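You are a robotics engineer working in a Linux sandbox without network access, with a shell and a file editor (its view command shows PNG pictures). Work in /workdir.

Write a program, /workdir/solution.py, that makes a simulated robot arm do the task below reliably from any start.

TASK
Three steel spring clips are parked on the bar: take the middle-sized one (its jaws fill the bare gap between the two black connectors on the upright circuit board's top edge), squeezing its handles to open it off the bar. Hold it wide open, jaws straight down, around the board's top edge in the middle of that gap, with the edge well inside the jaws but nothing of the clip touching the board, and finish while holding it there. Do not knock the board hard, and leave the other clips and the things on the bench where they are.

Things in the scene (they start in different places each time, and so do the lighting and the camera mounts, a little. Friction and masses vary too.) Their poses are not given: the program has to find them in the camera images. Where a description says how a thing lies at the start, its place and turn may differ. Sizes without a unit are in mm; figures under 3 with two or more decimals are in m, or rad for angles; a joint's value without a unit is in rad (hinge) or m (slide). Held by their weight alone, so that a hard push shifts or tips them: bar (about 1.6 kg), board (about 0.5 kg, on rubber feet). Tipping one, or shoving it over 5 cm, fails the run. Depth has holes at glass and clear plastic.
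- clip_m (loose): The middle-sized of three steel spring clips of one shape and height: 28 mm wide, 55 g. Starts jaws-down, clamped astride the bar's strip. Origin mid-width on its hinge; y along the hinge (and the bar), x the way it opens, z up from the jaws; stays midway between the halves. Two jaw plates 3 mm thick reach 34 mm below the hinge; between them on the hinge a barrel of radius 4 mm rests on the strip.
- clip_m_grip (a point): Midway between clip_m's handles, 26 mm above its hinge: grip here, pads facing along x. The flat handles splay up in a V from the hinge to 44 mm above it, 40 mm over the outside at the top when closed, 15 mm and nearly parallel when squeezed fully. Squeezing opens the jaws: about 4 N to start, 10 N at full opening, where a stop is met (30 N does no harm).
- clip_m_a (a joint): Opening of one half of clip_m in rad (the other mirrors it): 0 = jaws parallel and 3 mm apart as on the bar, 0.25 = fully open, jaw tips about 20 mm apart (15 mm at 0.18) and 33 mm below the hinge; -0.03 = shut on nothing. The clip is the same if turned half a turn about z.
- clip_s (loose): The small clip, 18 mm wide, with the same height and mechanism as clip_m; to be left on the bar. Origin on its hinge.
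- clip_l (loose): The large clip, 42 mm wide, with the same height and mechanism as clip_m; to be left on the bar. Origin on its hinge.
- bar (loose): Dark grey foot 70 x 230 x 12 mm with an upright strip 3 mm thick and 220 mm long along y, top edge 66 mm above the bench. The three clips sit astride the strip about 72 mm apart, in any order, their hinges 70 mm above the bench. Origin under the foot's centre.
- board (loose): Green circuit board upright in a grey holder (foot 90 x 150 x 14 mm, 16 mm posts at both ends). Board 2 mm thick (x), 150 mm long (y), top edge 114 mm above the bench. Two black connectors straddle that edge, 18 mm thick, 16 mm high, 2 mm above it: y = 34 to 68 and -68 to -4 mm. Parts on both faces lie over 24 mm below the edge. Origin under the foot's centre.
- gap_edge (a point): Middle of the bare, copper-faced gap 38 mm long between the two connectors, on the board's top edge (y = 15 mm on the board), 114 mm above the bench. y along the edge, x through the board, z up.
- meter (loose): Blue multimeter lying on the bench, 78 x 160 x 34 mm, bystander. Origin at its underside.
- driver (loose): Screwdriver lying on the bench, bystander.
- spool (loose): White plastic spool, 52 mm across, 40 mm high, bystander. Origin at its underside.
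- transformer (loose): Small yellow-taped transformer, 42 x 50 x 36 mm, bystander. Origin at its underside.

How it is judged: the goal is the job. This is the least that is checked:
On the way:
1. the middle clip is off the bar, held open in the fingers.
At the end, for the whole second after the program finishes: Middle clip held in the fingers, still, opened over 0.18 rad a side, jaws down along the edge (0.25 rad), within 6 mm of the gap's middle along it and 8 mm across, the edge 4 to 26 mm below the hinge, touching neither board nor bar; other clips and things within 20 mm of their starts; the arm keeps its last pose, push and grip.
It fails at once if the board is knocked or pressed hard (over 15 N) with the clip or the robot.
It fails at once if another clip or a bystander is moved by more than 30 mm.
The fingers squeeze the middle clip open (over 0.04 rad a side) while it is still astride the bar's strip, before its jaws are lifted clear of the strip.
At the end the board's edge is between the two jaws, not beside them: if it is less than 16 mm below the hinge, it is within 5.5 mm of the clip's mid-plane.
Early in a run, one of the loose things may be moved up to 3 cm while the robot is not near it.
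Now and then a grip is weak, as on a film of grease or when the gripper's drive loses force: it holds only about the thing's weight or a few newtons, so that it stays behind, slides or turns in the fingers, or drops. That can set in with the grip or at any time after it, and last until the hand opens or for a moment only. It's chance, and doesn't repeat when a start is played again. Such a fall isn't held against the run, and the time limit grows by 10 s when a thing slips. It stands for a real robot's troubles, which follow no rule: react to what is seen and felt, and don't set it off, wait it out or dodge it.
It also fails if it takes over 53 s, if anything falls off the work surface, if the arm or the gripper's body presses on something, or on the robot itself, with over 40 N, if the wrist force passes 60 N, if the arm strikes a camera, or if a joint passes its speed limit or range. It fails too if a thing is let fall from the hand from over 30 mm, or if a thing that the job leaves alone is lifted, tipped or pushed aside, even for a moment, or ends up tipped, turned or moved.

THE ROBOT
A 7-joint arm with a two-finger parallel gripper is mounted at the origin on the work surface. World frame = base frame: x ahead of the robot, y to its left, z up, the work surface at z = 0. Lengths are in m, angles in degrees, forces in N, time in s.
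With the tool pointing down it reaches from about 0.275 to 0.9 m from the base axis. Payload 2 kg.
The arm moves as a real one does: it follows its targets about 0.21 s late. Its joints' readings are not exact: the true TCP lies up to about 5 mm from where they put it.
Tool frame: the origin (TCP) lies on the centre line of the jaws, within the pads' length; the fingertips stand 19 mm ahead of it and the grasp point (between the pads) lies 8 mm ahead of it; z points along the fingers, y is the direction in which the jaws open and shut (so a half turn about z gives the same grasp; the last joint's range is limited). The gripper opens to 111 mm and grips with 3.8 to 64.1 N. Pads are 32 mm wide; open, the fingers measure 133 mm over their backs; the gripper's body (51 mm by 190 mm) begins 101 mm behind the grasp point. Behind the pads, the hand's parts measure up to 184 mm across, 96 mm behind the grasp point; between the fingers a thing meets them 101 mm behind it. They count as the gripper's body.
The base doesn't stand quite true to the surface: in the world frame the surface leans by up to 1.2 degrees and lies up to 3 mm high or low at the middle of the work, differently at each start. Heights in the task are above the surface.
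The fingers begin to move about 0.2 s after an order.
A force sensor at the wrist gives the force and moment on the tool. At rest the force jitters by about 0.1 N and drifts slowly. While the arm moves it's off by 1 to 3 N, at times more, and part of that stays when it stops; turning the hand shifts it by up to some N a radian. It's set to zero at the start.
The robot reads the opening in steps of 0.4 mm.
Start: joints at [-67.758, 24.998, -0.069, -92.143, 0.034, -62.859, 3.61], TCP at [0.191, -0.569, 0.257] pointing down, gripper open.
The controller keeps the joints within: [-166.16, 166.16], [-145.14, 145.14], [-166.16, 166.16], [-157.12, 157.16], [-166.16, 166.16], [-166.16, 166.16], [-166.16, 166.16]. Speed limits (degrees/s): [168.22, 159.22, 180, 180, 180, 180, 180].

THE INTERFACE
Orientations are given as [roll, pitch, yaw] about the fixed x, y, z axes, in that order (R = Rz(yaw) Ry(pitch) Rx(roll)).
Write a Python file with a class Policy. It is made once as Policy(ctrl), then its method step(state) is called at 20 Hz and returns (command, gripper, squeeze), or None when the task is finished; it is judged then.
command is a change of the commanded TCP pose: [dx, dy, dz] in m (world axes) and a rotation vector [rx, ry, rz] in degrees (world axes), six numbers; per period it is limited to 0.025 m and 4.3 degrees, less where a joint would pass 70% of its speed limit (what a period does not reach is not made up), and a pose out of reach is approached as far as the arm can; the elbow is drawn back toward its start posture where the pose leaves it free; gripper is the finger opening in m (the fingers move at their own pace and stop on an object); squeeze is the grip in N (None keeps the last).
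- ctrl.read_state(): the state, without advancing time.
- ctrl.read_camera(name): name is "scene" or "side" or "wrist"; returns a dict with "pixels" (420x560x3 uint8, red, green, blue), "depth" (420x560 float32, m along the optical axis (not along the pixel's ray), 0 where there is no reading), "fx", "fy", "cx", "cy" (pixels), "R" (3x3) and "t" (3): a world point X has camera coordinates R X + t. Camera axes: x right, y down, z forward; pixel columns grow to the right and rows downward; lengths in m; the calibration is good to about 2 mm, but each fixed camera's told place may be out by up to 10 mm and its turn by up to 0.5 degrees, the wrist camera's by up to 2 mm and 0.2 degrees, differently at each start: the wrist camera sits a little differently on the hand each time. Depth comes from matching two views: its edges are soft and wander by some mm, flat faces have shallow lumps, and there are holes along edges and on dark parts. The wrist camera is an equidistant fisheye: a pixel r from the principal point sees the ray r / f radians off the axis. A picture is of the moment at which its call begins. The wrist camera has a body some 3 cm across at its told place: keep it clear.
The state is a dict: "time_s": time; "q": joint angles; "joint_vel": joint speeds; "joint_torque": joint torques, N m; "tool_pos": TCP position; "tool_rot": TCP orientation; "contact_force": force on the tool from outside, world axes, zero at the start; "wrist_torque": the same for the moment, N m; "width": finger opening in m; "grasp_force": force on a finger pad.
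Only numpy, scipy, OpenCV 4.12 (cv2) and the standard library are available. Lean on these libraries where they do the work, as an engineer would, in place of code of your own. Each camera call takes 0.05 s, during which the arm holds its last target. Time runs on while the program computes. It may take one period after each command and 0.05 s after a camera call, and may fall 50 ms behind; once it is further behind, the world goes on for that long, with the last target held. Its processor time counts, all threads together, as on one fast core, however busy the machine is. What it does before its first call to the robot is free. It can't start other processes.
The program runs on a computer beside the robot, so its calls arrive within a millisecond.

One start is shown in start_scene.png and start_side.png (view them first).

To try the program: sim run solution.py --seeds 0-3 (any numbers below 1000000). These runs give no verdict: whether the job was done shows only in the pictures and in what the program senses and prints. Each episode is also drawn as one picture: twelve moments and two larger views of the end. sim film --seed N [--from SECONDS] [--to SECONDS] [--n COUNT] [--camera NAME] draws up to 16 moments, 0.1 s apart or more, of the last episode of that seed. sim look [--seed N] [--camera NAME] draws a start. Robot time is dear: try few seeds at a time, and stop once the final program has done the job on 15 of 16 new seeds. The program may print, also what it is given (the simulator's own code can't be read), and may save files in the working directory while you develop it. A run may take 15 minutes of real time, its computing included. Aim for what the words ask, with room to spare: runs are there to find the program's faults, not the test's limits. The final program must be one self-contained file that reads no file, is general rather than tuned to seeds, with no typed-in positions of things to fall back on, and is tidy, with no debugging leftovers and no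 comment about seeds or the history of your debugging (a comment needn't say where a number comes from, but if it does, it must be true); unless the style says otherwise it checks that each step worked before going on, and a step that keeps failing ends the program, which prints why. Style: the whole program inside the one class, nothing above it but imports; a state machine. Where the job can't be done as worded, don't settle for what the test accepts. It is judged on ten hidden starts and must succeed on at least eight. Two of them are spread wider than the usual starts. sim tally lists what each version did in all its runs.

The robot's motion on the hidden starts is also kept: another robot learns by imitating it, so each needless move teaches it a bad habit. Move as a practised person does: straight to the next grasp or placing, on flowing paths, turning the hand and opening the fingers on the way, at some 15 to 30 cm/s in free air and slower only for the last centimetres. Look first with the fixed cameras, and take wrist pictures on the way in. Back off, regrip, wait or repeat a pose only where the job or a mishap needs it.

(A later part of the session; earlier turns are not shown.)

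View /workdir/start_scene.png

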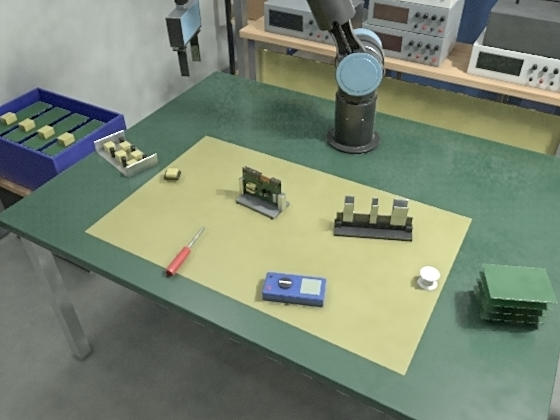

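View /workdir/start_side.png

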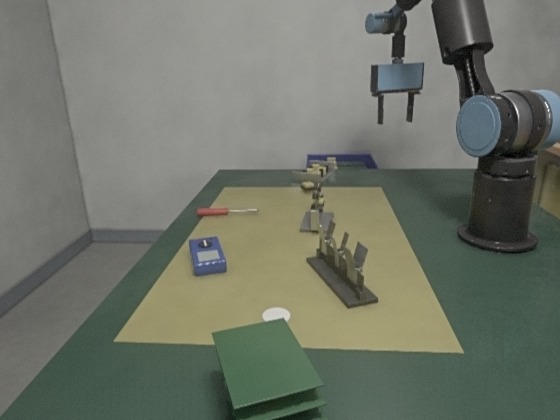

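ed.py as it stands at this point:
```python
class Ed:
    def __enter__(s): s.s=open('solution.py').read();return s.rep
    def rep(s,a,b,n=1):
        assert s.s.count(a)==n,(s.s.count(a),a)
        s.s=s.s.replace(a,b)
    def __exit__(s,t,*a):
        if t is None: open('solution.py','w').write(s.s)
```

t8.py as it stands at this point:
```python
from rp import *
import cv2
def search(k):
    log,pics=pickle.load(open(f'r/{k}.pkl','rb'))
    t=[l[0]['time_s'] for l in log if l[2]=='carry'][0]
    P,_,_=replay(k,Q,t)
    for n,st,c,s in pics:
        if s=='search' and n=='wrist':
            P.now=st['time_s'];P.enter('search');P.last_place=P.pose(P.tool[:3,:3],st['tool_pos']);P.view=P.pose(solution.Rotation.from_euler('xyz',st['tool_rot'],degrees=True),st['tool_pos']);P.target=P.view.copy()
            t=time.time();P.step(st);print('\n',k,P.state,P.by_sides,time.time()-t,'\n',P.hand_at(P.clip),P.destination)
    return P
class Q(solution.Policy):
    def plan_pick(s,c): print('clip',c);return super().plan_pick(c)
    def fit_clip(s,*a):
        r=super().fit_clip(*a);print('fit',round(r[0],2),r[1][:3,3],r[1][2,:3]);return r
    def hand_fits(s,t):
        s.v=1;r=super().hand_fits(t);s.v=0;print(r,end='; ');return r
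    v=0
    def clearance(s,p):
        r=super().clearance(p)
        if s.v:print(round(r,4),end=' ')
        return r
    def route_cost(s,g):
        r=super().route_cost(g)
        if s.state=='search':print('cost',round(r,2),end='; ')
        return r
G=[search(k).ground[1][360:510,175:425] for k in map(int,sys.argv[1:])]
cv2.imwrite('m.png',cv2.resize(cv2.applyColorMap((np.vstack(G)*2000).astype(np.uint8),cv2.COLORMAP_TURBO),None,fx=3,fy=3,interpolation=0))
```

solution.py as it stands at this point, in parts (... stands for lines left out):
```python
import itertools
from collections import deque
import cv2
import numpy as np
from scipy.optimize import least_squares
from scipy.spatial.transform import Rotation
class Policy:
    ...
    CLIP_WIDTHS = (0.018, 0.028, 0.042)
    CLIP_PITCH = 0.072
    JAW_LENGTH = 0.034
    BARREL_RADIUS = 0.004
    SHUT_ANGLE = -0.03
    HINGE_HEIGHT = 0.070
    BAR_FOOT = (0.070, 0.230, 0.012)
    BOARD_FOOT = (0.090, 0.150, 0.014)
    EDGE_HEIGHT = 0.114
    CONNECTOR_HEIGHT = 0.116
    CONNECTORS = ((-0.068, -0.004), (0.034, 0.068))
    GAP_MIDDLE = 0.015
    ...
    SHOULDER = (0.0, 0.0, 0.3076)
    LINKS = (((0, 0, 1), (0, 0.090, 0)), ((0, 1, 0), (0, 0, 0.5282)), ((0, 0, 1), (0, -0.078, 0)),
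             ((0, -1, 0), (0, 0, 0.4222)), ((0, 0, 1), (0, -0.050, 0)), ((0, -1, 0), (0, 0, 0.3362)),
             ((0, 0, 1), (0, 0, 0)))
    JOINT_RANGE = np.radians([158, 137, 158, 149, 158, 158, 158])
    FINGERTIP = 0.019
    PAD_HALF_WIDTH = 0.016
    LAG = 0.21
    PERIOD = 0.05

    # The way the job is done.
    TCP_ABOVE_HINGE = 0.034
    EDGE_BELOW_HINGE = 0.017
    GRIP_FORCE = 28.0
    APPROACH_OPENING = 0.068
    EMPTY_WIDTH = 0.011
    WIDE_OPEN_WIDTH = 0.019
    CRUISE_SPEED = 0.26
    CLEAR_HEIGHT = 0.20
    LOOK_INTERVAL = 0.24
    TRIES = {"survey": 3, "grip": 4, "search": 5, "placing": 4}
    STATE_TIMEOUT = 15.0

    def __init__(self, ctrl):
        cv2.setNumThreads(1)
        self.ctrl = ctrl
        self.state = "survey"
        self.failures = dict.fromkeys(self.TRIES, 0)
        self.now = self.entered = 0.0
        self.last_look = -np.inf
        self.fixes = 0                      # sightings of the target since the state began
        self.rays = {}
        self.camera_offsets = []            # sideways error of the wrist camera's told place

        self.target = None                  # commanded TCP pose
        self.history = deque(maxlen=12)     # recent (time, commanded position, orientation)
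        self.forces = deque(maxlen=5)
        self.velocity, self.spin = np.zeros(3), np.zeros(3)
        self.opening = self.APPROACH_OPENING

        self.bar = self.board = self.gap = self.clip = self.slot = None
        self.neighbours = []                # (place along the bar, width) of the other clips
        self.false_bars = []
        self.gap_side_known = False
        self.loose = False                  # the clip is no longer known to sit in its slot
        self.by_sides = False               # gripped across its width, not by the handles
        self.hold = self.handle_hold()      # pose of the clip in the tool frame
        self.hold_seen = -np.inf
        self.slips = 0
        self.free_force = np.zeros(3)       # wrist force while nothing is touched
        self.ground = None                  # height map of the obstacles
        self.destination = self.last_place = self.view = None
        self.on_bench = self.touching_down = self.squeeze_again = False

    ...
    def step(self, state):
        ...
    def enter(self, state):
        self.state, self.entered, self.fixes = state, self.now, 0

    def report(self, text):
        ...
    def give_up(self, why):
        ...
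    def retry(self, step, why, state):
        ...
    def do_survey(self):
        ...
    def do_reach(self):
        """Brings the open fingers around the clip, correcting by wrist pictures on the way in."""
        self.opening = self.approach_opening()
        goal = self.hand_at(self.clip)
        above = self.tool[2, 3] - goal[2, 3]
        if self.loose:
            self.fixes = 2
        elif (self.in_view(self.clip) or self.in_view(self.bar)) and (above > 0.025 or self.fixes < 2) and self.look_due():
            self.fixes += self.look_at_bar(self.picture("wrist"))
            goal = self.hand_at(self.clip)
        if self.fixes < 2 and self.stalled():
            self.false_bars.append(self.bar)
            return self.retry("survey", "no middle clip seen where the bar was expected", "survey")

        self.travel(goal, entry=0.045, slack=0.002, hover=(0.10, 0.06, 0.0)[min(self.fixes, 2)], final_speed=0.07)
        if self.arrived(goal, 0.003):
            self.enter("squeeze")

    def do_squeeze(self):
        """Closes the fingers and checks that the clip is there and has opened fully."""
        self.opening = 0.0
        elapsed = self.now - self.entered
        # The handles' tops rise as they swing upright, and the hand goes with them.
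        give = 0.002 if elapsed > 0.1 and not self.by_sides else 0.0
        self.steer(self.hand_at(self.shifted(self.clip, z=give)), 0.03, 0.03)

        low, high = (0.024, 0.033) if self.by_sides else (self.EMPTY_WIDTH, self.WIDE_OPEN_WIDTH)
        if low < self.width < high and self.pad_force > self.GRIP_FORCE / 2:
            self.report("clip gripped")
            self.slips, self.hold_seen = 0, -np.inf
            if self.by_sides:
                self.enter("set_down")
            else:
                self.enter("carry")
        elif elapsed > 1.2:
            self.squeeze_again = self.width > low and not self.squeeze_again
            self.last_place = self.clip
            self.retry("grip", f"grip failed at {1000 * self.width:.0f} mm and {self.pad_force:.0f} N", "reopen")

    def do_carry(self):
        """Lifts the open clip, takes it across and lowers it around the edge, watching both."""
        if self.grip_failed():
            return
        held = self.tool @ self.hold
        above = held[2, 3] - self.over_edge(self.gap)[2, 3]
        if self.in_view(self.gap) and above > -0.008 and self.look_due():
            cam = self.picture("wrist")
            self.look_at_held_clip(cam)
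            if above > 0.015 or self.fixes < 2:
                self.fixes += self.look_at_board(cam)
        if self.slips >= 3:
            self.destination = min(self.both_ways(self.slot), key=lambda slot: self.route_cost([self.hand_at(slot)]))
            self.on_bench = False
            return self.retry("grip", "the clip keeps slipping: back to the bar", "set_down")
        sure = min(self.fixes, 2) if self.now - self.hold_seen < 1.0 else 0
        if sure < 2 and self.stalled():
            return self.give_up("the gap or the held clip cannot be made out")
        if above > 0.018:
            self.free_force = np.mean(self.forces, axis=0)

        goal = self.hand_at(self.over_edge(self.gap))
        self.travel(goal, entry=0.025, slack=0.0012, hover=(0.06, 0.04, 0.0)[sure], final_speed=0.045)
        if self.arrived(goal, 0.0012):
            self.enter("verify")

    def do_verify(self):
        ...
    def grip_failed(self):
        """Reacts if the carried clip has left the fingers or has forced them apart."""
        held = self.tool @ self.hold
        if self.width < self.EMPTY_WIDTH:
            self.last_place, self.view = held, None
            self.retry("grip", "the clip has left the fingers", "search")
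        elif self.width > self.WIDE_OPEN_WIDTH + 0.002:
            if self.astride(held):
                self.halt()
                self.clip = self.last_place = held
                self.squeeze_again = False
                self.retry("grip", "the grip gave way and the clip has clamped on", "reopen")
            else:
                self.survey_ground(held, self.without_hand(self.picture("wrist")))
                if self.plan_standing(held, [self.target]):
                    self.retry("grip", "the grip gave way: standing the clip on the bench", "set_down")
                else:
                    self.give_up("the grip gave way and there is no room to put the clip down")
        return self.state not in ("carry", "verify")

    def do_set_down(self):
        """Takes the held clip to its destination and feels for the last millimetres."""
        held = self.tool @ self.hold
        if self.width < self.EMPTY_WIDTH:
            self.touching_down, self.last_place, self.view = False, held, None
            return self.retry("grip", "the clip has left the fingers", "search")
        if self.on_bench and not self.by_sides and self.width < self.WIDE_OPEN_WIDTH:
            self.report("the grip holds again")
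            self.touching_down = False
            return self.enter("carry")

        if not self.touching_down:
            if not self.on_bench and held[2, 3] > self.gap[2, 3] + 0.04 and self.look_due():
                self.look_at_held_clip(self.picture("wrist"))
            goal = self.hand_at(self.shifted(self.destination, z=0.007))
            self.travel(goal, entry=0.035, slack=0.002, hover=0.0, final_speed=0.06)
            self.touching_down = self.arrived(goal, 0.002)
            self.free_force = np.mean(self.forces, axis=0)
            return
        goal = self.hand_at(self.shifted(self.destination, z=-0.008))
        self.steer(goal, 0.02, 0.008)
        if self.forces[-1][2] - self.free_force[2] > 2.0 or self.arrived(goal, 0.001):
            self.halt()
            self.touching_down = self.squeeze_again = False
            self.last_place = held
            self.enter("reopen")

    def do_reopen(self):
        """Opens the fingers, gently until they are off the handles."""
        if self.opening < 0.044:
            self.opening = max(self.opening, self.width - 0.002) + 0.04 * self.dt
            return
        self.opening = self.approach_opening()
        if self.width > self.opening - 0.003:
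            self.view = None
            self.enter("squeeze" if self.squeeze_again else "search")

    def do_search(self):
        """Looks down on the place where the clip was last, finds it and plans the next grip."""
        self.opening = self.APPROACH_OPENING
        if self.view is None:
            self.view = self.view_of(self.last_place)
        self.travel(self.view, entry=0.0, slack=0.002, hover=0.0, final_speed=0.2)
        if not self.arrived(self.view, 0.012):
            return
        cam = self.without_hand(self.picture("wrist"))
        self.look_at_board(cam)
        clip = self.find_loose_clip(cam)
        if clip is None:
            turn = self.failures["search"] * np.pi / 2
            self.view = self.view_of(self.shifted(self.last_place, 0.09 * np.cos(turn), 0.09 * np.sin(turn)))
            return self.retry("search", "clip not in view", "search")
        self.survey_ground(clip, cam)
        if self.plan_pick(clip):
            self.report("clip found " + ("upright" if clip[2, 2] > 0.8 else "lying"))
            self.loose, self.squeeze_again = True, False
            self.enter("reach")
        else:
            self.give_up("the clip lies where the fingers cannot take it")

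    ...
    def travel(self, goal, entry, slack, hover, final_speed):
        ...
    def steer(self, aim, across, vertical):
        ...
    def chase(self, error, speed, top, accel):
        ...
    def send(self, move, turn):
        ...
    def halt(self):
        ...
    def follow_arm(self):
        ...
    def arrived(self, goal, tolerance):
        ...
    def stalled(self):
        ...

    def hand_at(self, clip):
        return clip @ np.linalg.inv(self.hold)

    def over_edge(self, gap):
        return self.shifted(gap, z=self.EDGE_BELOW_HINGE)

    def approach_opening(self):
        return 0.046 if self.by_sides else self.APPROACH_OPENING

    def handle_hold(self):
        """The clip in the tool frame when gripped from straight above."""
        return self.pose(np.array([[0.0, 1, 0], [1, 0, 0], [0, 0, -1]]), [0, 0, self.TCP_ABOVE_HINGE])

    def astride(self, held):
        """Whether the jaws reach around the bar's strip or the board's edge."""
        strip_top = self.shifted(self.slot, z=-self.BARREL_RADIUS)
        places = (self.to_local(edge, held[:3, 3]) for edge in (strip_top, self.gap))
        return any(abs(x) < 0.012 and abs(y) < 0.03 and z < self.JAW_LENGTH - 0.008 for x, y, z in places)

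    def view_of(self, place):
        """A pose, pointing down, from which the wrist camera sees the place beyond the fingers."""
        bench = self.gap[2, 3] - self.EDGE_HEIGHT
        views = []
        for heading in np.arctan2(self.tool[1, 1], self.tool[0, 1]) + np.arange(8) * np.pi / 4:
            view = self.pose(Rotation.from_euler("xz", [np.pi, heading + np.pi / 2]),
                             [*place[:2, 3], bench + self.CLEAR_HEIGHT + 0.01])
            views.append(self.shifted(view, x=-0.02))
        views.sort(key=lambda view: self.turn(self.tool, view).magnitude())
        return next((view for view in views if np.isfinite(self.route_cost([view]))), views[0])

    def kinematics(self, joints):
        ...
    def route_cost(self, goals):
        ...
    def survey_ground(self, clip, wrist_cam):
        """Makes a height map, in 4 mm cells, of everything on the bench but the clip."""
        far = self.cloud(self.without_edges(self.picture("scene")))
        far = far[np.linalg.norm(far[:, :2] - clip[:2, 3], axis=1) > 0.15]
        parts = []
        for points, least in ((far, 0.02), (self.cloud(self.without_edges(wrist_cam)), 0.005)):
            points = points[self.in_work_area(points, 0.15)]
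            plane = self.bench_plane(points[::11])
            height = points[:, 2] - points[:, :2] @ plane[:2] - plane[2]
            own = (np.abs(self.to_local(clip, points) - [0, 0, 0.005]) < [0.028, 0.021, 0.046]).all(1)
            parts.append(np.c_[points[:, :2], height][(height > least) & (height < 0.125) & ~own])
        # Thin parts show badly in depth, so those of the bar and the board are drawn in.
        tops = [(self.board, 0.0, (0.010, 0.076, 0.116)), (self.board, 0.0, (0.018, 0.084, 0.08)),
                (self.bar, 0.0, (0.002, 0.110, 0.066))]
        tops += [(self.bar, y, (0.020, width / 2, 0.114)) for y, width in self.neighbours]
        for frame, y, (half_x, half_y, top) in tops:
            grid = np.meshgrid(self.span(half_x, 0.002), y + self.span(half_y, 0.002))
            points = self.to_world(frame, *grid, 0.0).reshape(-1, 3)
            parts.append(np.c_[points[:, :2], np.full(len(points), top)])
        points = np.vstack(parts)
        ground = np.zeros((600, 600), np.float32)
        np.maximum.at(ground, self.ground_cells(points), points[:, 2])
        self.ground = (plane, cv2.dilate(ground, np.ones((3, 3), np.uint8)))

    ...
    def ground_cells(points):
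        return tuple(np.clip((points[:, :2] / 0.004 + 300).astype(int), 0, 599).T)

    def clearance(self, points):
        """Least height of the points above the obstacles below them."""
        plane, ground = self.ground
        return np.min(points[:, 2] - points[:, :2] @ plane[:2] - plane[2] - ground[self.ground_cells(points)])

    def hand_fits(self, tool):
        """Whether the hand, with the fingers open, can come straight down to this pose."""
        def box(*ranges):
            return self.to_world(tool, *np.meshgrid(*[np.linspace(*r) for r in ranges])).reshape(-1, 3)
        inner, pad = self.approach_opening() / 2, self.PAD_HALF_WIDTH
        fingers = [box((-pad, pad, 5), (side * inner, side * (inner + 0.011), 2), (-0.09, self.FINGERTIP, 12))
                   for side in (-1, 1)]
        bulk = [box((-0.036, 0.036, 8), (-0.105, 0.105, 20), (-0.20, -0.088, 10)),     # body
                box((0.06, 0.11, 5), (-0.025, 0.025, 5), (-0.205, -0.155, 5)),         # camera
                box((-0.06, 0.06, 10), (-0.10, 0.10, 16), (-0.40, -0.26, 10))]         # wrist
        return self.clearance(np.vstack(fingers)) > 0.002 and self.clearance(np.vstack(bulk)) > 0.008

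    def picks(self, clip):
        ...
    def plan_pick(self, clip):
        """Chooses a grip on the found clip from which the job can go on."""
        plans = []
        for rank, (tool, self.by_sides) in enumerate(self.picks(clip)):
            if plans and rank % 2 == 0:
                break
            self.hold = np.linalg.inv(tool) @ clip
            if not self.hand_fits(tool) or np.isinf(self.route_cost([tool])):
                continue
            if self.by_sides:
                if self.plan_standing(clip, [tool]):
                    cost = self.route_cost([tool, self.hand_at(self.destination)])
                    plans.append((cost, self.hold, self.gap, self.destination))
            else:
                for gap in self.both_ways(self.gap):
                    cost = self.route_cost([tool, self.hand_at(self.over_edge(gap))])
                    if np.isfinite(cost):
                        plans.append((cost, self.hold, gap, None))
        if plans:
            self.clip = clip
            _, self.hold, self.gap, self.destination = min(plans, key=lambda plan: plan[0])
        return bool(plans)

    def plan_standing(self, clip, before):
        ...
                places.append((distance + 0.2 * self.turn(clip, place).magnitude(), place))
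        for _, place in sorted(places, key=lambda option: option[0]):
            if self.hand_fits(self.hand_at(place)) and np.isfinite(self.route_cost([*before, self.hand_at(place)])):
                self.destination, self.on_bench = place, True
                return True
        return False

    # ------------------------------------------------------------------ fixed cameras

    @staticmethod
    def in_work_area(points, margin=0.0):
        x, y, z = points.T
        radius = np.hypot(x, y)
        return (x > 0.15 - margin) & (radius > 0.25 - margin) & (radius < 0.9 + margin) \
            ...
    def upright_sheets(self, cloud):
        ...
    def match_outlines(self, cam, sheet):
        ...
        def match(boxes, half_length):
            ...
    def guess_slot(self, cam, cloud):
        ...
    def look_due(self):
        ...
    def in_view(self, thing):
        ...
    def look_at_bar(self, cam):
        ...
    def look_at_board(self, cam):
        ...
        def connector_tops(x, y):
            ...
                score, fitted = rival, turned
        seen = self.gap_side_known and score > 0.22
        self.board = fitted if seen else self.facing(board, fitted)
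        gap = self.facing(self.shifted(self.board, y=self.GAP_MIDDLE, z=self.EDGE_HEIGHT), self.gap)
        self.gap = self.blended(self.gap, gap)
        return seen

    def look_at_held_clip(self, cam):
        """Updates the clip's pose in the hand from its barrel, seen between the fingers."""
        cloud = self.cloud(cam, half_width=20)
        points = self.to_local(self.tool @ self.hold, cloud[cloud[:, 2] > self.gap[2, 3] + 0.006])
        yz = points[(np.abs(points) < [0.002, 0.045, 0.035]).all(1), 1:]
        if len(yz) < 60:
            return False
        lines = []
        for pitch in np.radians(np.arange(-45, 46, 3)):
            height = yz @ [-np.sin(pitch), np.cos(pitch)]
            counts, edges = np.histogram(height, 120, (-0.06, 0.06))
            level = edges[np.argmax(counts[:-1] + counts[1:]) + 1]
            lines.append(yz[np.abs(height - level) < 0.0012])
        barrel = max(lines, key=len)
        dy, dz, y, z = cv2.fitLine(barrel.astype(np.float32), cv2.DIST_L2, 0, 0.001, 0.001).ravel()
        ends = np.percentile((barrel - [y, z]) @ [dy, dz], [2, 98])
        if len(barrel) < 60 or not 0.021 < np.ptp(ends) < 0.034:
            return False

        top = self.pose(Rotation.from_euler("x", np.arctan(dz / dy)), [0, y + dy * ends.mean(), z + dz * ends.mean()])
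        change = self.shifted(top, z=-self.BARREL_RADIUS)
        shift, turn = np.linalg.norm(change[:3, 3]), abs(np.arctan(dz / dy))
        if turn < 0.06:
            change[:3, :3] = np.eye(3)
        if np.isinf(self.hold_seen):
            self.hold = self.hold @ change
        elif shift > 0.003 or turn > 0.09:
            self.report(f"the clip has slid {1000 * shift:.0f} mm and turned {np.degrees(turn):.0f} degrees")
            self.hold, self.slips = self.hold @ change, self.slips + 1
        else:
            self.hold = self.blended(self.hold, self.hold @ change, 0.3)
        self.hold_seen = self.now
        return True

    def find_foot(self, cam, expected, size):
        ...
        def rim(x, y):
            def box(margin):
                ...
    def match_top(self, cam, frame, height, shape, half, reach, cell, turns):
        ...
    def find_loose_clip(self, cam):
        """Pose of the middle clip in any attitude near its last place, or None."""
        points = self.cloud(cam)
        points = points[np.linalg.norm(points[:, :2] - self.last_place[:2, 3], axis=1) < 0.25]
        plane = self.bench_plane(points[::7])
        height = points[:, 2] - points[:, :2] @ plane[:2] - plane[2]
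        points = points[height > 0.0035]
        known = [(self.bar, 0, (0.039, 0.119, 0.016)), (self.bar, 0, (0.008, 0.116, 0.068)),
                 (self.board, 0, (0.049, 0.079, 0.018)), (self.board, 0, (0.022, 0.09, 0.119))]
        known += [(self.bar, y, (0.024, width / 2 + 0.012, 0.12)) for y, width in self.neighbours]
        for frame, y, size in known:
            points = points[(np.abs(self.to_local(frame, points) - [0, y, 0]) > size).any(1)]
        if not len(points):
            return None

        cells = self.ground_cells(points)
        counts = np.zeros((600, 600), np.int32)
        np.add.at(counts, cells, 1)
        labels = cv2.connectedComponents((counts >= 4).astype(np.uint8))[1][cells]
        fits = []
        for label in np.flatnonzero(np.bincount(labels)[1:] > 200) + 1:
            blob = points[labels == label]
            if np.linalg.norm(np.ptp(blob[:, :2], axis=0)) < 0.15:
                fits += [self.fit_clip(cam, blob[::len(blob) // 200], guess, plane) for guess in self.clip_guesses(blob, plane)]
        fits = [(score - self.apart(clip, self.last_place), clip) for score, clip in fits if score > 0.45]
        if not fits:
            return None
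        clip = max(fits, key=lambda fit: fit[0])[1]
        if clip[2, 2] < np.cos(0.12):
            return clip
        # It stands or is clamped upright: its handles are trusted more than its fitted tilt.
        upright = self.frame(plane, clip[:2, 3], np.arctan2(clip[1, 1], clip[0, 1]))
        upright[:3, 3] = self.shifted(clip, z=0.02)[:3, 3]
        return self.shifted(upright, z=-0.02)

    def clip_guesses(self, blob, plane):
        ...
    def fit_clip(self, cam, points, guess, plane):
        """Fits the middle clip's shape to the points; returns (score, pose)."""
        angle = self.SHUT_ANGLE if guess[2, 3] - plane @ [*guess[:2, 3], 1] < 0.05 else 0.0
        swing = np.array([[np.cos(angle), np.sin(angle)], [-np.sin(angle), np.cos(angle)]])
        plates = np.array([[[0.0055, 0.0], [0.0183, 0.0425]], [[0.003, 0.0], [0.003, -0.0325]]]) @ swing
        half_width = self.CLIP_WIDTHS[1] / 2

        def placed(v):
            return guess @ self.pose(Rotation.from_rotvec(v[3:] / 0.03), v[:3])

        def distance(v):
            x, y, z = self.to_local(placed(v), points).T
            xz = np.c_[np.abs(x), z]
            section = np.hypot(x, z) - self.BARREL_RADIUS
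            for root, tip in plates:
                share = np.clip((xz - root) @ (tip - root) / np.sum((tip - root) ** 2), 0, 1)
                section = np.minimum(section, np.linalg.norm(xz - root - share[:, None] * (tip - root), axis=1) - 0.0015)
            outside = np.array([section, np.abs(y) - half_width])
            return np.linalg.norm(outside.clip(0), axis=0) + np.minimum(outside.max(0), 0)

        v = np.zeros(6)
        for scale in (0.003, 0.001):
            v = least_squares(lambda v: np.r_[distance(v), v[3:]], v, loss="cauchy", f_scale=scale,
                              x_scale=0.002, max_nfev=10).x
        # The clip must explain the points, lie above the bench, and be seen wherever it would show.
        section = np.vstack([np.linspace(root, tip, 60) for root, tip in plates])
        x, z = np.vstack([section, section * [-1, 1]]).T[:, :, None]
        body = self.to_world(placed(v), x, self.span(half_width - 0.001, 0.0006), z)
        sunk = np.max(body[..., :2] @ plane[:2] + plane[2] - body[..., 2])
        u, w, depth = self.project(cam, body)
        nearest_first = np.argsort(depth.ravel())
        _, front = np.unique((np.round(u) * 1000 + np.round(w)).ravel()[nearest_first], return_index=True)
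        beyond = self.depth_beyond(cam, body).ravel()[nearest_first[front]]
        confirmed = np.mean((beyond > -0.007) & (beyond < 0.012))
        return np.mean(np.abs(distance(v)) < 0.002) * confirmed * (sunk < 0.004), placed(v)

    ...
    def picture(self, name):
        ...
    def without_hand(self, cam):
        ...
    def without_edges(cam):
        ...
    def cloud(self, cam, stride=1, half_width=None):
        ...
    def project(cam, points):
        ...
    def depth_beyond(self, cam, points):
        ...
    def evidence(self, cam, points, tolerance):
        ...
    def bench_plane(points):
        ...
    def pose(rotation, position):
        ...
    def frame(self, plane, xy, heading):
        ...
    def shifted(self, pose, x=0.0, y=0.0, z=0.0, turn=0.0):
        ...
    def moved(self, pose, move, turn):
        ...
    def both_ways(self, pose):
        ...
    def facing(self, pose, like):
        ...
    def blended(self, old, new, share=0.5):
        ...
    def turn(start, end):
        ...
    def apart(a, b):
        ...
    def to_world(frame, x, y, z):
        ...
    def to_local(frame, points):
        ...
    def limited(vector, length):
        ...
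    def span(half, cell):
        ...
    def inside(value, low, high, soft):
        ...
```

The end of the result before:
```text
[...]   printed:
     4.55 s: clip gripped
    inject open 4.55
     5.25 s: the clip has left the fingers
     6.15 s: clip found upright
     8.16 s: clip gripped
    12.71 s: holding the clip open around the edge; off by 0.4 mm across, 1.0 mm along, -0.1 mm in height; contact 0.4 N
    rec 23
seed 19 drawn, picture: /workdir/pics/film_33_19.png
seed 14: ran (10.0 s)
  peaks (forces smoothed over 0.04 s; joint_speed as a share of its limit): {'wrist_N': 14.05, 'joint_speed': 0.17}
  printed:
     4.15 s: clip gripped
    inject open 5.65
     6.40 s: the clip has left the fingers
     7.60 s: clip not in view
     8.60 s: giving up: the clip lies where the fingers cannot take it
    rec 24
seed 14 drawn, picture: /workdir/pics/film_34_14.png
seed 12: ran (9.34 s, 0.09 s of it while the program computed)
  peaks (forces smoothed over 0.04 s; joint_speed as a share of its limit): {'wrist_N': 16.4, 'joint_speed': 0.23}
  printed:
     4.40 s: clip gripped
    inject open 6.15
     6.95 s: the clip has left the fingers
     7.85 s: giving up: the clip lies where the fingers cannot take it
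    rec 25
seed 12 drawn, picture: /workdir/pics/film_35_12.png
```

```bash
cd /workdir; python3 t8.py 24 25 | cut -c1-900; python3 - <<'E'
import pickle,cv2,numpy as np
ims=[p[2]['pixels'][...,::-1] for k in (24,25) for p in pickle.load(open(f'r/{k}.pkl','rb'))[1] if p[3]=='search']
ims+=[ims[0]*0]*(6-len(ims))
cv2.imwrite('m2.png',np.vstack([np.hstack(ims[:3]),np.hstack(ims[3:6])]))
E
```

View /workdir/m2.png

```text
 4.15 s: clip gripped
fit 0.0 [0.5006 0.1328 0.0183] [-0.0178  0.9879 -0.1543]
fit 0.21 [0.4947 0.1331 0.0222] [-0.8489 -0.4759  0.2298]
fit 0.0 [0.5011 0.1376 0.0192] [ 0.1263  0.9869 -0.1007]
fit 0.0 [0.4952 0.1306 0.0181] [-0.9873  0.0778 -0.1387]
cost 0.2;  7.60 s: clip not in view

 24 search False 0.3442416191101074 
 [[ 0.3854 -0.9226  0.0156  0.5902]
 [-0.9227 -0.3855 -0.0037 -0.2598]
 [ 0.0094 -0.013  -0.9999  0.1124]
 [ 0.      0.      0.      1.    ]] None
fit 0.65 [0.5012 0.132  0.018 ] [-0.0278  0.9962 -0.083 ]
fit 0.0 [0.5039 0.1355 0.0189] [-0.9714  0.0853 -0.2215]
fit 0.31 [0.4964 0.146  0.0209] [-0.168   0.9854 -0.0287]
fit 0.0 [0.5029 0.1424 0.0197] [-0.9783  0.0929 -0.185 ]
clip [[-0.9974 -0.0332 -0.0644  0.5012]
 [-0.0669  0.081   0.9945  0.132 ]
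 [-0.0278  0.9962 -0.083   0.018 ]
 [ 0.      0.      0.      1.    ]]
-0.0753 False; -0.0753 False; -0.0673 False; -0.0673 False; -0.0753 False; -0.0753 False; -0.0673 False; -0.0673 False; -0.0753 False; -0.0753 False; -0.0673 False; -0.0673 False; -0.0753 False; -0.0753 False; -0.0673 False; -0.0673 False; -0.0753 False; -0.0753 False; -0.0673 False; -0.0673 False; -0.0753 False; -0.0753 False; -0.0673 False; -0.0673 False; -0.0725 False; -0.0725 False; -0.0645 False; -0.0645 False;  8.60 s: giving up: the clip lies where the fingers cannot take it

 24 failed False 0.4438028335571289 
 [[ 0.0831  0.9226 -0.3766  0.5988]
 [-0.2316  0.3855  0.8932 -0.2801]
 [ 0.9693  0.013   0.2457  0.1087]
 [ 0.      0.      0.      1.    ]] None
 4.40 s: clip gripped
fit 0.65 [0.4497 0.283  0.0276] [-0.8545  0.4015  0.3297]
fit 0.77 [0.4502 0.2782 0.0231] [-0.932   0.2099  0.2955]
fit 0.1 [0.4555 0.2858 0.0302] [ 0.0213  0.9983 -0.0536]
fit 0.15 [0.4579 0.2912 0.0266] [-0.8715 -0.4569  0.1782]
fit 0.21 [0.6004 0.4294 0.0297] [ 0.0071  0.9993 -0.0357]
fit 0.39 [0.6284 0.4222 0.0401] [-0.9077 -0.1451 -0.3938]
fit 0.2 [0.6126 0.4127 0.0304] [-0.0225  0.999   0.0377]
fit 0.31 [0.6085 0.4475 0.0371] [-0.9643  0.1173 -0.2373]
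clip [[-0.1427 -0.9619  0.2331  0.4502]
 [ 0.3331  0.175   0.9265  0.2782]
 [-0.932   0.2099  0.2955  0.0231]
 [ 0.      0.      0.      1.    ]]
-0.0524 False; -0.0524 False; -0.0158 False; -0.0158 False; -0.0596 False; -0.0596 False; -0.0518 False; -0.0518 False; -0.0417 False; -0.0417 False; -0.028 False; -0.028 False; -0.0596 False; -0.0596 False; -0.0489 False; -0.0489 False; -0.0596 False; -0.0596 False; -0.0518 False; -0.0518 False; -0.0595 False; -0.0595 False; -0.0517 False; -0.0517 False; -0.0582 False; -0.0582 False; -0.0504 False; -0.0504 False;  7.85 s: giving up: the clip lies where the fingers cannot take it

 25 failed True 0.6215908527374268 
 [[ 0.1082 -0.342   0.9334  0.5368]
 [-0.0383 -0.9397 -0.3399 -0.1593]
 [ 0.9934  0.001  -0.1148  0.0971]
 [ 0.      0.      0.      1.    ]] None
```

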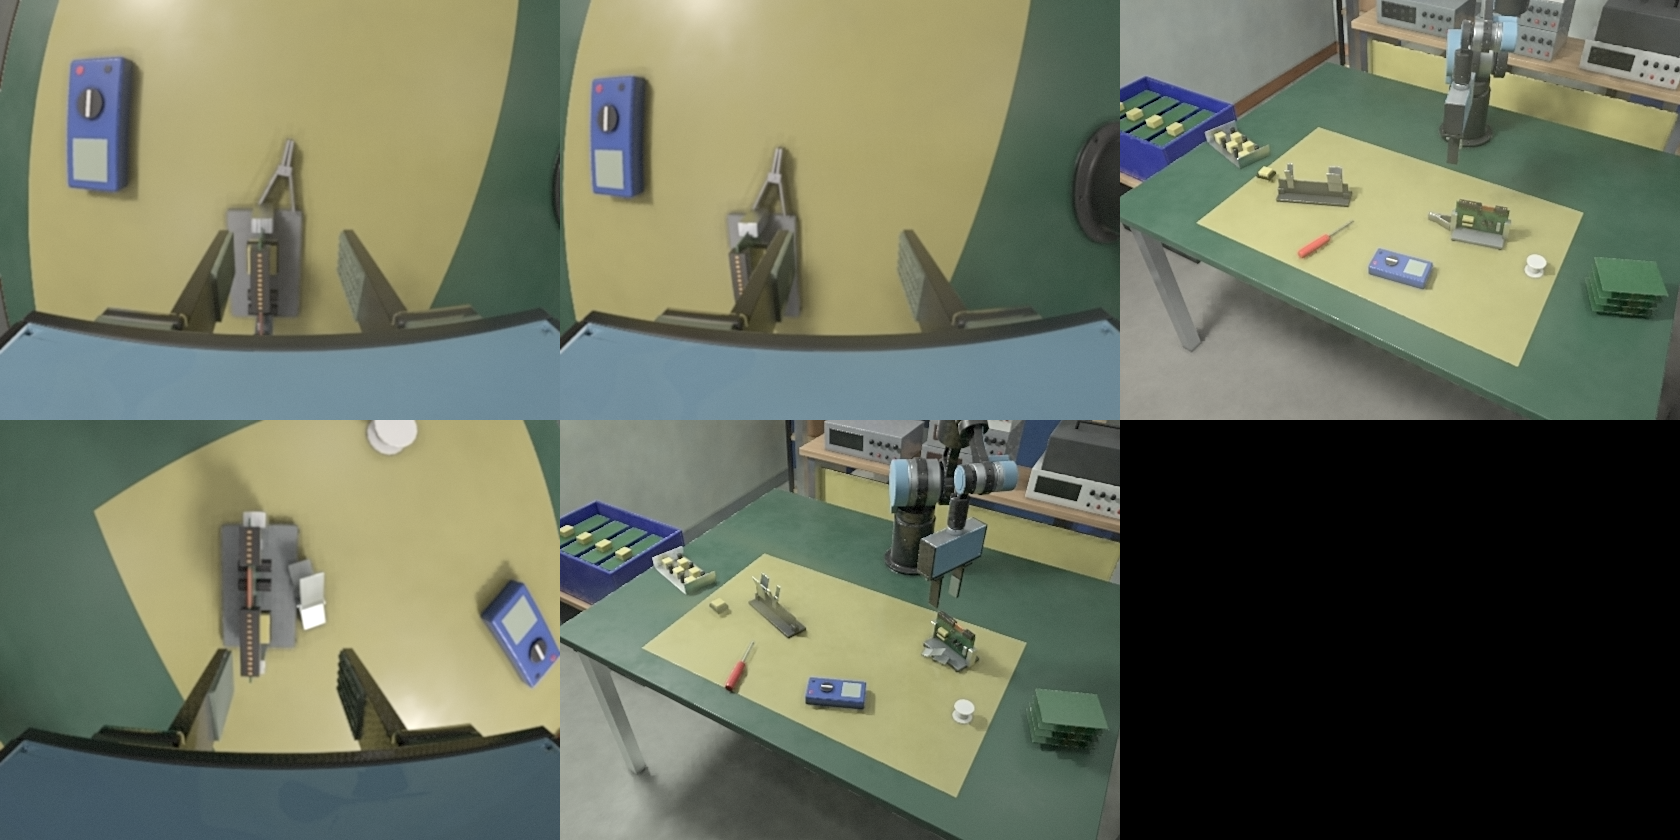

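```bash
cd /workdir; python3 - <<'E'
from ed import Ed
s=open('solution.py').read()
a=s.index("    def hand_fits(self, tool):");b=s.index("    # ------------------------------------------------------------------ fixed cameras")
new='''    def hand_fits(self, tool, grip):
        """Whether the hand, with the fingers open, can come straight down to this pose."""
        def box(*ranges):
            return self.to_world(tool, *np.meshgrid(*[np.linspace(*r) for r in ranges])).reshape(-1, 3)
        inner, pad = self.GRIPS[grip][0] / 2, self.PAD_HALF_WIDTH
        fingers = [box((-pad, pad, 7), (side * inner, side * (inner + 0.012), 3), (-0.09, self.FINGERTIP, 16))
                   for side in (-1, 1)]
        bulk = [box((-0.032, 0.032, 10), (-0.10, 0.10, 26), (-0.20, -0.088, 12)),      # body
                box((0.06, 0.11, 7), (-0.025, 0.025, 7), (-0.205, -0.155, 7)),         # camera
                box((-0.06, 0.06, 12), (-0.10, 0.10, 20), (-0.40, -0.26, 12))]         # wrist
        return self.clearance(np.vstack(fingers)) > 0.002 and self.clearance(np.vstack(bulk)) > 0.004

    def lying_grips(self, clip, along, lean, lift):
        """The two tool poses that close across the more level axis of a lying clip.

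        The fingertips are `along` from the hinge toward the handles' tops and `lift` above their
        deepest place; the hand leans toward the handles.
        """
        on_face = abs(clip[2, 1]) < abs(clip[2, 0])
        closing = clip[:3, 1 if on_face else 0]
        down = closing[2] * closing - [0, 0, 1]
        down /= np.linalg.norm(down)
        to_jaws = np.cross(closing, down)
        to_jaws *= -np.sign(to_jaws @ clip[:3, 2])
        underside = 0.007 + 0.1 * along + 0.2 * max(along, 0) if on_face else 0.010
        tip = self.shifted(clip, z=along)[:3, 3] + down * (underside - lift - self.PAD_HALF_WIDTH * abs(np.sin(lean)))
        z = np.cos(lean) * down + np.sin(lean) * to_jaws
        return [self.pose(np.c_[np.cross(y, z), y, z], tip - self.FINGERTIP * z) for y in (closing, -closing)]

    def plan_grip(self, clip):
        """A (grip, hold, gap, destination) from which the job goes on, or None.

        A clip on its side is taken by the handles with the hand leaning, so that the hand leans
        the other way at the board. One on its face is taken by the sides and stood up first.
        """
        if clip[2, 2] > 0.8:
            grip, choices = "handles", [[way @ np.linalg.inv(self.handle_hold()) for way in self.both_ways(clip)]]
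        else:
            grip = "sides" if abs(clip[2, 1]) < abs(clip[2, 0]) else "handles"
            choices = [self.lying_grips(clip, 0.010 - 0.028 * lean if grip == "sides" else 0.034 - 0.006 * lean, lean, 0.0)
                       for lean in np.radians([44, 34, 54, 24])]
        for tools in choices:
            plans = []
            for tool in tools:
                hold = np.linalg.inv(tool) @ clip
                if not self.hand_fits(tool, grip) or np.isinf(self.route_cost([tool])):
                    continue
                if grip == "sides":
                    place = next(self.free_places(clip, tool, grip, standing=True), None)
                    ends = [] if place is None else [(place, self.gap, place)]
                else:
                    ends = [(self.over_edge(gap), gap, None) for gap in self.both_ways(self.gap)]
                plans += [(self.route_cost([tool, end @ np.linalg.inv(hold)]), (grip, hold, gap, place))
                          for end, gap, place in ends]
            cost, plan = min(plans, key=lambda plan: plan[0], default=(np.inf, None))
            if np.isfinite(cost):
                return plan
        return None

    def plan_clearing(self, clip):
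        """A plan to lift a lying clip out of a tight place and lay it where there is room, or None."""
        on_face = abs(clip[2, 1]) < abs(clip[2, 0])
        grips = [("sides", 0.0), ("sides", -0.020), ("sides", 0.020), ("sides", 0.036)] if on_face \\
            else [("jaws", -0.022), ("jaws", -0.034), ("handles", 0.034)]
        for lift, lean, (grip, along) in itertools.product((0.0, 0.006, 0.012, 0.020), (0.0, -0.25, 0.25), grips):
            if lift > (0.008 + 0.5 * along if on_face else 0.016):
                continue
            for tool in sorted(self.lying_grips(clip, along, lean, lift), key=lambda tool: self.turn(self.tool, tool).magnitude()):
                if self.hand_fits(tool, grip) and np.isfinite(self.route_cost([tool])):
                    for place in itertools.islice(self.free_places(clip, tool, grip, standing=False), 12):
                        if self.plan_grip(place):
                            return grip, np.linalg.inv(tool) @ clip, self.gap, place
        return None

    def free_places(self, clip, tool, grip, standing):
        """Yields poses on free bench, nearest first, to which the hand at `tool` can take the clip."""
        plane, radius = self.ground[0], 0.06 if standing else 0.09
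        room = np.stack(np.meshgrid(*2 * [self.span(radius, 0.006)], [0.0]), -1).reshape(-1, 3)
        spots = [self.frame(plane, clip[:2, 3] + offset, 0.0) for offset in itertools.product(self.span(0.21, 0.035), repeat=2)]
        spots = [spot for spot in spots if 0.38 < np.linalg.norm(spot[:2, 3]) < 0.72
                 and self.clearance(self.to_world(spot, *room.T)) > -0.001]
        if standing:
            resting = self.pose(np.eye(3), [0, 0, self.JAW_LENGTH])
        else:
            corners = self.clip_corners() @ clip[:3, :3].T
            resting = self.pose(spots[0][:3, :3].T @ clip[:3, :3] if spots else np.eye(3), [0, 0, -corners[:, 2].min()])
        places = [self.shifted(spot, turn=turn) @ resting
                  for spot in sorted(spots, key=lambda spot: self.apart(spot, clip))[:10] for turn in np.arange(12) * np.pi / 6]
        for place in sorted(places, key=lambda place: self.apart(place, clip) + 0.1 * self.turn(clip, place).magnitude()):
            end = place @ np.linalg.inv(clip) @ tool
            if self.hand_fits(end, grip) and np.isfinite(self.route_cost([tool, end])):
                yield place

    def clip_corners(self):
        """Outer corners of the shut clip, in its own frame."""
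        return np.array([(side * x, end * self.CLIP_WIDTHS[1] / 2, z) for x, z in ((0.021, 0.043), (0.0035, -self.JAW_LENGTH))
                         for side in (-1, 1) for end in (-1, 1)])

'''
open('solution.py','w').write(s[:a]+new+s[b:])
with Ed() as rep:
    rep('''    APPROACH_OPENING = 0.068
    EMPTY_WIDTH = 0.011
    WIDE_OPEN_WIDTH = 0.019
''','''    # For each grip: the opening on the way in, and the least and greatest width when it holds.
    GRIPS = {"handles": (0.064, 0.011, 0.019), "sides": (0.042, 0.024, 0.033), "jaws": (0.026, 0.004, 0.019)}
''')
    rep('''        self.opening = self.APPROACH_OPENING

        self.bar''','''        self.grip = "handles"
        self.opening = self.GRIPS[self.grip][0]

        self.bar''')
    rep('''        self.by_sides = False               # gripped across its width, not by the handles
''','')
    rep('''    def approach_opening(self):
        return 0.046 if self.by_sides else self.APPROACH_OPENING

''','')
    rep('''        self.opening = self.approach_opening()
        goal = self.hand_at(self.clip)
        above = self.tool[2, 3] - goal[2, 3]
        if self.loose:
            self.fixes = 2
''','''        self.opening = self.GRIPS[self.grip][0]
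        goal = self.hand_at(self.clip)
        above = self.tool[2, 3] - goal[2, 3]
        if self.loose:
            self.fixes = 2
            if self.apart(self.tool, goal) < 0.02 and above > 0.03 and self.look_due():
                self.look_at_loose_clip(self.without_hand(self.picture("wrist")))
            if above < 0.008 and self.forces[-1][2] - self.free_force[2] > 6.0:     # fingertips on the bench
                self.clip = self.moved(self.clip, [0, 0, above + 0.001], np.zeros(3))
            elif above > 0.015:
                self.free_force = np.mean(self.forces, axis=0)
''')
    rep('''        self.travel(goal, entry=0.045, slack=0.002, hover=(0.10, 0.06, 0.0)[min(self.fixes, 2)], final_speed=0.07)''','''        self.travel(goal, entry=0.045, slack=0.002, hover=(0.10, 0.06, 0.0)[min(self.fixes, 2)],
                    final_speed=0.03 if self.loose else 0.07)''')
    rep("elapsed > 0.1 and not self.by_sides","elapsed > 0.1 and self.clip[2, 2] > 0.8")
    rep("low, high = (0.024, 0.033) if self.by_sides else (self.EMPTY_WIDTH, self.WIDE_OPEN_WIDTH)","_, low, high = self.GRIPS[self.grip]")
    rep('''            if self.by_sides:
                self.enter("set_down")
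            else:
                self.enter("carry")''','''            self.enter("carry" if self.destination is None else "set_down")''')
    rep('''            self.on_bench = False
''','')
    rep('''        if self.width < self.EMPTY_WIDTH:
            self.last_place, self.view = held, None
            self.retry("grip", "the clip has left the fingers", "search")
        elif self.width > self.WIDE_OPEN_WIDTH + 0.002:
''','''        if not self.clip_lost() and self.width > self.GRIPS["handles"][2] + 0.002:
''')
    rep('''                if self.plan_standing(held, [self.target]):
                    self.retry("grip", "the grip gave way: standing the clip on the bench", "set_down")
                else:
                    self.give_up("the grip gave way and there is no room to put the clip down")
        return self.state not in ("carry", "verify")
''','''                self.destination = next(self.free_places(held, self.tool, self.grip, standing=True), None)
                self.forced_open = True
                if self.destination is None:
                    self.give_up("the grip gave way and there is no room to put the clip down")
                else:
                    self.retry("grip", "the grip gave way: standing the clip on the bench", "set_down")
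        return self.state not in ("carry", "verify")

    def clip_lost(self):
        """Starts a search if the fingers have closed on nothing."""
        if self.width > self.GRIPS[self.grip][1]:
            return False
        self.last_place = self.tool @ self.hold
        self.retry("grip", "the clip has left the fingers", "search")
        return True
''')
    rep('''        if self.width < self.EMPTY_WIDTH:
            self.touching_down, self.last_place, self.view = False, held, None
            return self.retry("grip", "the clip has left the fingers", "search")
        if self.on_bench and not self.by_sides and self.width < self.WIDE_OPEN_WIDTH:
            self.report("the grip holds again")
            self.touching_down = False
            return self.enter("carry")
''','''        if self.clip_lost():
            return
        if self.forced_open and self.width < self.GRIPS["handles"][2]:
            self.report("the grip holds again")
            self.destination, self.forced_open = None, False
            return self.enter("carry")
''')
    rep('''            if not self.on_bench and held[2, 3]''','''            if self.slips >= 3 and held[2, 3]''')
    rep("self.touching_down = self.squeeze_again = False\n            self.last_place","self.squeeze_again = False\n            self.last_place")
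    rep('''        if self.opening < 0.044:
            self.opening = max(self.opening, self.width - 0.002) + 0.04 * self.dt
            return
        self.opening = self.approach_opening()
        if self.width > self.opening - 0.003:
            self.view = None
''','''        wide = self.GRIPS[self.grip][0]
        if self.opening < min(wide, 0.044):
            self.opening = max(self.opening, self.width - 0.002) + 0.04 * self.dt
            return
        self.opening = wide
        if self.width > wide - 0.003:
''')
    rep('''        self.opening = self.APPROACH_OPENING
        if self.view is None:
            self.view = self.view_of(self.last_place)
''','''        self.opening = self.GRIPS[self.grip][0]
        if self.view is None:
            self.view = self.view_of(self.last_place, self.misses)
''')
    rep('''            turn = self.failures["search"] * np.pi / 2
            self.view = self.view_of(self.shifted(self.last_place, 0.09 * np.cos(turn), 0.09 * np.sin(turn)))
''','''            self.misses += 1
''')
    rep('''        if self.plan_pick(clip):
            self.report("clip found " + ("upright" if clip[2, 2] > 0.8 else "lying"))
            self.loose, self.squeeze_again = True, False
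            self.enter("reach")
        else:
            self.give_up("the clip lies where the fingers cannot take it")
''','''        plan = None if clip[2, 2] < -0.8 else self.plan_grip(clip)
        cramped = plan is None and abs(clip[2, 2]) < 0.8
        if cramped:
            plan = self.plan_clearing(clip)
        if plan is None:
            return self.give_up("the clip lies where the fingers cannot take it")
        self.grip, self.hold, self.gap, self.destination = plan
        self.clip, self.misses = clip, 0
        self.loose, self.squeeze_again = True, False
        if cramped:
            self.retry("clearing", "clip found in a tight place: lifting it clear", "reach")
        else:
            self.report(f"clip found: taking it by the {self.grip}")
            self.enter("reach")
''')
    rep('''"search": 5, "placing": 4}''','''"search": 5, "clearing": 2, "placing": 4}''')
    rep('''        self.state, self.entered, self.fixes = state, self.now, 0
''','''        self.state, self.entered, self.fixes = state, self.now, 0
        self.view, self.touching_down = None, False
''')
    rep('''            self.slips, self.hold_seen = 0, -np.inf
''','''            self.slips, self.hold_seen, self.forced_open = 0, -np.inf, False
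''')
    rep('''        self.destination = self.last_place = self.view = None
        self.on_bench = self.touching_down = self.squeeze_again = False
''','''        self.destination = None             # where to set the clip down, if it does not go to the board
        self.last_place = self.view = None  # where to search for the clip, and from where
        self.misses = 0                     # views that did not show it
        self.forced_open = self.touching_down = self.squeeze_again = False
''')
    rep('''    def view_of(self, place):
        """A pose, pointing down, from which the wrist camera sees the place beyond the fingers."""
''','''    def view_of(self, place, misses):
        """A pose, pointing down, from which the wrist camera sees the place or, later, around it."""
        spot = place[:2, 3] + 0.09 * min(misses, 1) * np.array([np.sin(misses * np.pi / 2), np.cos(misses * np.pi / 2)])
''')
    rep("[*place[:2, 3], bench + self.CLEAR_HEIGHT + 0.01]","[*spot, bench + self.CLEAR_HEIGHT + 0.01]")
    rep("in 4 mm cells","in 3 mm cells")
    rep("np.zeros((600, 600), np.float32)","np.zeros((800, 800), np.float32)")
    rep("np.zeros((600, 600), np.int32)","np.zeros((800, 800), np.int32)")
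    rep("(points[:, :2] / 0.004 + 300).astype(int), 0, 599)","(points[:, :2] / 0.003 + 400).astype(int), 0, 799)")
    rep("counts >= 4","counts >= 3")
    rep("(0.018, 0.084, 0.08)","(0.012, 0.084, 0.08)")
    rep('''        v = np.zeros(6)
        for scale in (0.003, 0.001):
            v = least_squares(lambda v: np.r_[distance(v), v[3:]], v, loss="cauchy", f_scale=scale,
                              x_scale=0.002, max_nfev=10).x
''','''        def sunk(v):
            corners = self.to_world(placed(v), *self.clip_corners().T)
            return np.maximum(corners[:, :2] @ plane[:2] + plane[2] - corners[:, 2], 0)

        v = np.zeros(6)
        for scale in (0.003, 0.001):
            v = least_squares(lambda v: np.r_[distance(v), np.repeat(sunk(v), 8), v[3:]], v,
                              loss="cauchy", f_scale=scale, x_scale=0.002, max_nfev=12).x
''')
    rep('''        sunk = np.max(body[..., :2] @ plane[:2] + plane[2] - body[..., 2])
''','')
    rep("(sunk < 0.004)","(sunk(v).max() < 0.004)")
    rep('''    def look_at_held_clip(self, cam):''','''    def look_at_loose_clip(self, cam):
        """Corrects the place of a clip that was found before from another pose of the arm."""
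        cloud = self.cloud(cam, 2)
        plane = self.bench_plane(cloud[np.linalg.norm(cloud[:, :2] - self.clip[:2, 3], axis=1) < 0.2][::5])
        own = (np.abs(self.to_local(self.clip, cloud) - [0, 0, 0.005]) < [0.026, 0.019, 0.045]).all(1)
        points = cloud[own & (cloud[:, 2] - cloud[:, :2] @ plane[:2] - plane[2] > 0.0035)]
        if len(points) < 100:
            return
        score, clip = self.fit_clip(cam, points[::len(points) // 100], self.clip, plane)
        move = self.shifted(clip, z=0.02)[:3, 3] - self.shifted(self.clip, z=0.02)[:3, 3]
        if score > 0.45 and np.linalg.norm(move) < 0.008:
            self.clip = self.moved(self.clip, 0.6 * move, np.zeros(3))

    def look_at_held_clip(self, cam):''')
E
sed -i 's/P.by_sides/P.grip/; s/def plan_pick(s,c): print(.clip.,c);return super().plan_pick(c)/pass/; s/def hand_fits(s,t)/def hand_fits_(s,t)/; s/if s.state==.search.:print(.cost.*/pass/' t8.py; python3 t8.py 20 24 25 | cut -c1-400; grep -n "by_sides\|on_bench\|APPROACH_OP\|EMPTY\|WIDE_OPEN" solution.py
```

```text
 3.60 s: clip gripped
fit 0.14 [0.5448 0.0276 0.0358] [-0.2299  0.9241  0.3053]
fit 0.69 [0.5436 0.0278 0.0272] [-0.8812 -0.0741  0.467 ]
fit 0.18 [0.5427 0.0284 0.0355] [ 0.06    0.9076 -0.4155]
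fit 0.31 [0.5434 0.0295 0.0441] [-0.8946  0.0795 -0.4398]
 6.35 s: clip found in a tight place: lifting it clear

 20 reach sides 1.0247747898101807 
 [[-0.5655 -0.7987  0.2056  0.5399]
 [-0.787   0.5971  0.1552  0.0248]
 [-0.2467 -0.0741 -0.9663  0.0425]
 [ 0.      0.      0.      1.    ]] [[ 0.1194 -0.9904  0.0704  0.4033]
 [ 0.4503  0.1172  0.8852  0.028 ]
 [-0.8849 -0.0739  0.4599  0.0221]
 [ 0.      0.      0.      1.    ]]
 4.15 s: clip gripped
fit 0.68 [0.5012 0.133  0.0182] [-0.0275  0.9996  0.0002]
fit 0.46 [0.5012 0.1324 0.02  ] [-0.1981 -0.9792  0.0433]
fit 0.26 [0.5016 0.1406 0.0214] [ 0.1529  0.9881 -0.0172]
fit 0.14 [0.4953 0.1316 0.0244] [-0.9376  0.2129  0.2749]
 7.60 s: clip found in a tight place: lifting it clear

 24 reach jaws 0.7680432796478271 
 [[ 0.0709 -0.9971  0.0274  0.5025]
 [-0.9975 -0.0709  0.0019  0.111 ]
 [-0.     -0.0275 -0.9996  0.0272]
 [ 0.      0.      0.      1.    ]] [[-0.9971 -0.0274 -0.0709  0.536 ]
 [-0.0709 -0.0021  0.9975  0.063 ]
 [-0.0275  0.9996  0.0002  0.019 ]
 [ 0.      0.      0.      1.    ]]
fit 0.79 [0.5    0.1297 0.0184] [0.0186 0.9998 0.0033]
fit 0.67 [0.5008 0.1316 0.0191] [-0.1004 -0.9947  0.0217]
fit 0.22 [0.4889 0.1431 0.0223] [-0.2308  0.9656  0.1197]
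fit 0.14 [0.4942 0.1299 0.0216] [-0.9961 -0.0735  0.0481]
 8.60 s: clip found in a tight place: lifting it clear

 24 reach jaws 0.9096202850341797 
 [[ 0.04   -0.999  -0.0186  0.501 ]
 [-0.9992 -0.04   -0.0007  0.1077]
 [ 0.      0.0186 -0.9998  0.0273]
 [ 0.      0.      0.      1.    ]] [[-0.999   0.0187 -0.0399  0.5348]
 [-0.04   -0.0026  0.9992  0.0597]
 [ 0.0186  0.9998  0.0033  0.0188]
 [ 0.      0.      0.      1.    ]]
 4.40 s: clip gripped
fit 0.57 [0.4488 0.2833 0.0282] [-0.8185  0.498   0.2863]
fit 0.75 [0.4507 0.2802 0.0238] [-0.9238  0.2285  0.3073]
fit 0.11 [0.4516 0.2822 0.0289] [ 0.0093  0.9914 -0.1309]
fit 0.16 [0.4571 0.2928 0.0267] [-0.8796 -0.4373  0.1871]
fit 0.22 [0.6007 0.4277 0.0299] [-0.0009  0.9989 -0.0462]
fit 0.43 [0.6267 0.4218 0.039 ] [-0.9246 -0.0947 -0.3689]
fit 0.19 [0.6113 0.4137 0.0303] [-0.0227  0.9995  0.0224]
fit 0.34 [0.6124 0.4482 0.0364] [-0.9678  0.0739 -0.2405]
 7.85 s: giving up: the clip lies where the fingers cannot take it

 25 failed handles 14.656032085418701 
 [[ 0.342   0.9396  0.0161  0.5534]
 [ 0.9397 -0.3419 -0.0069 -0.1653]
 [-0.001   0.0175 -0.9998  0.1136]
 [ 0.      0.      0.      1.    ]] None
```

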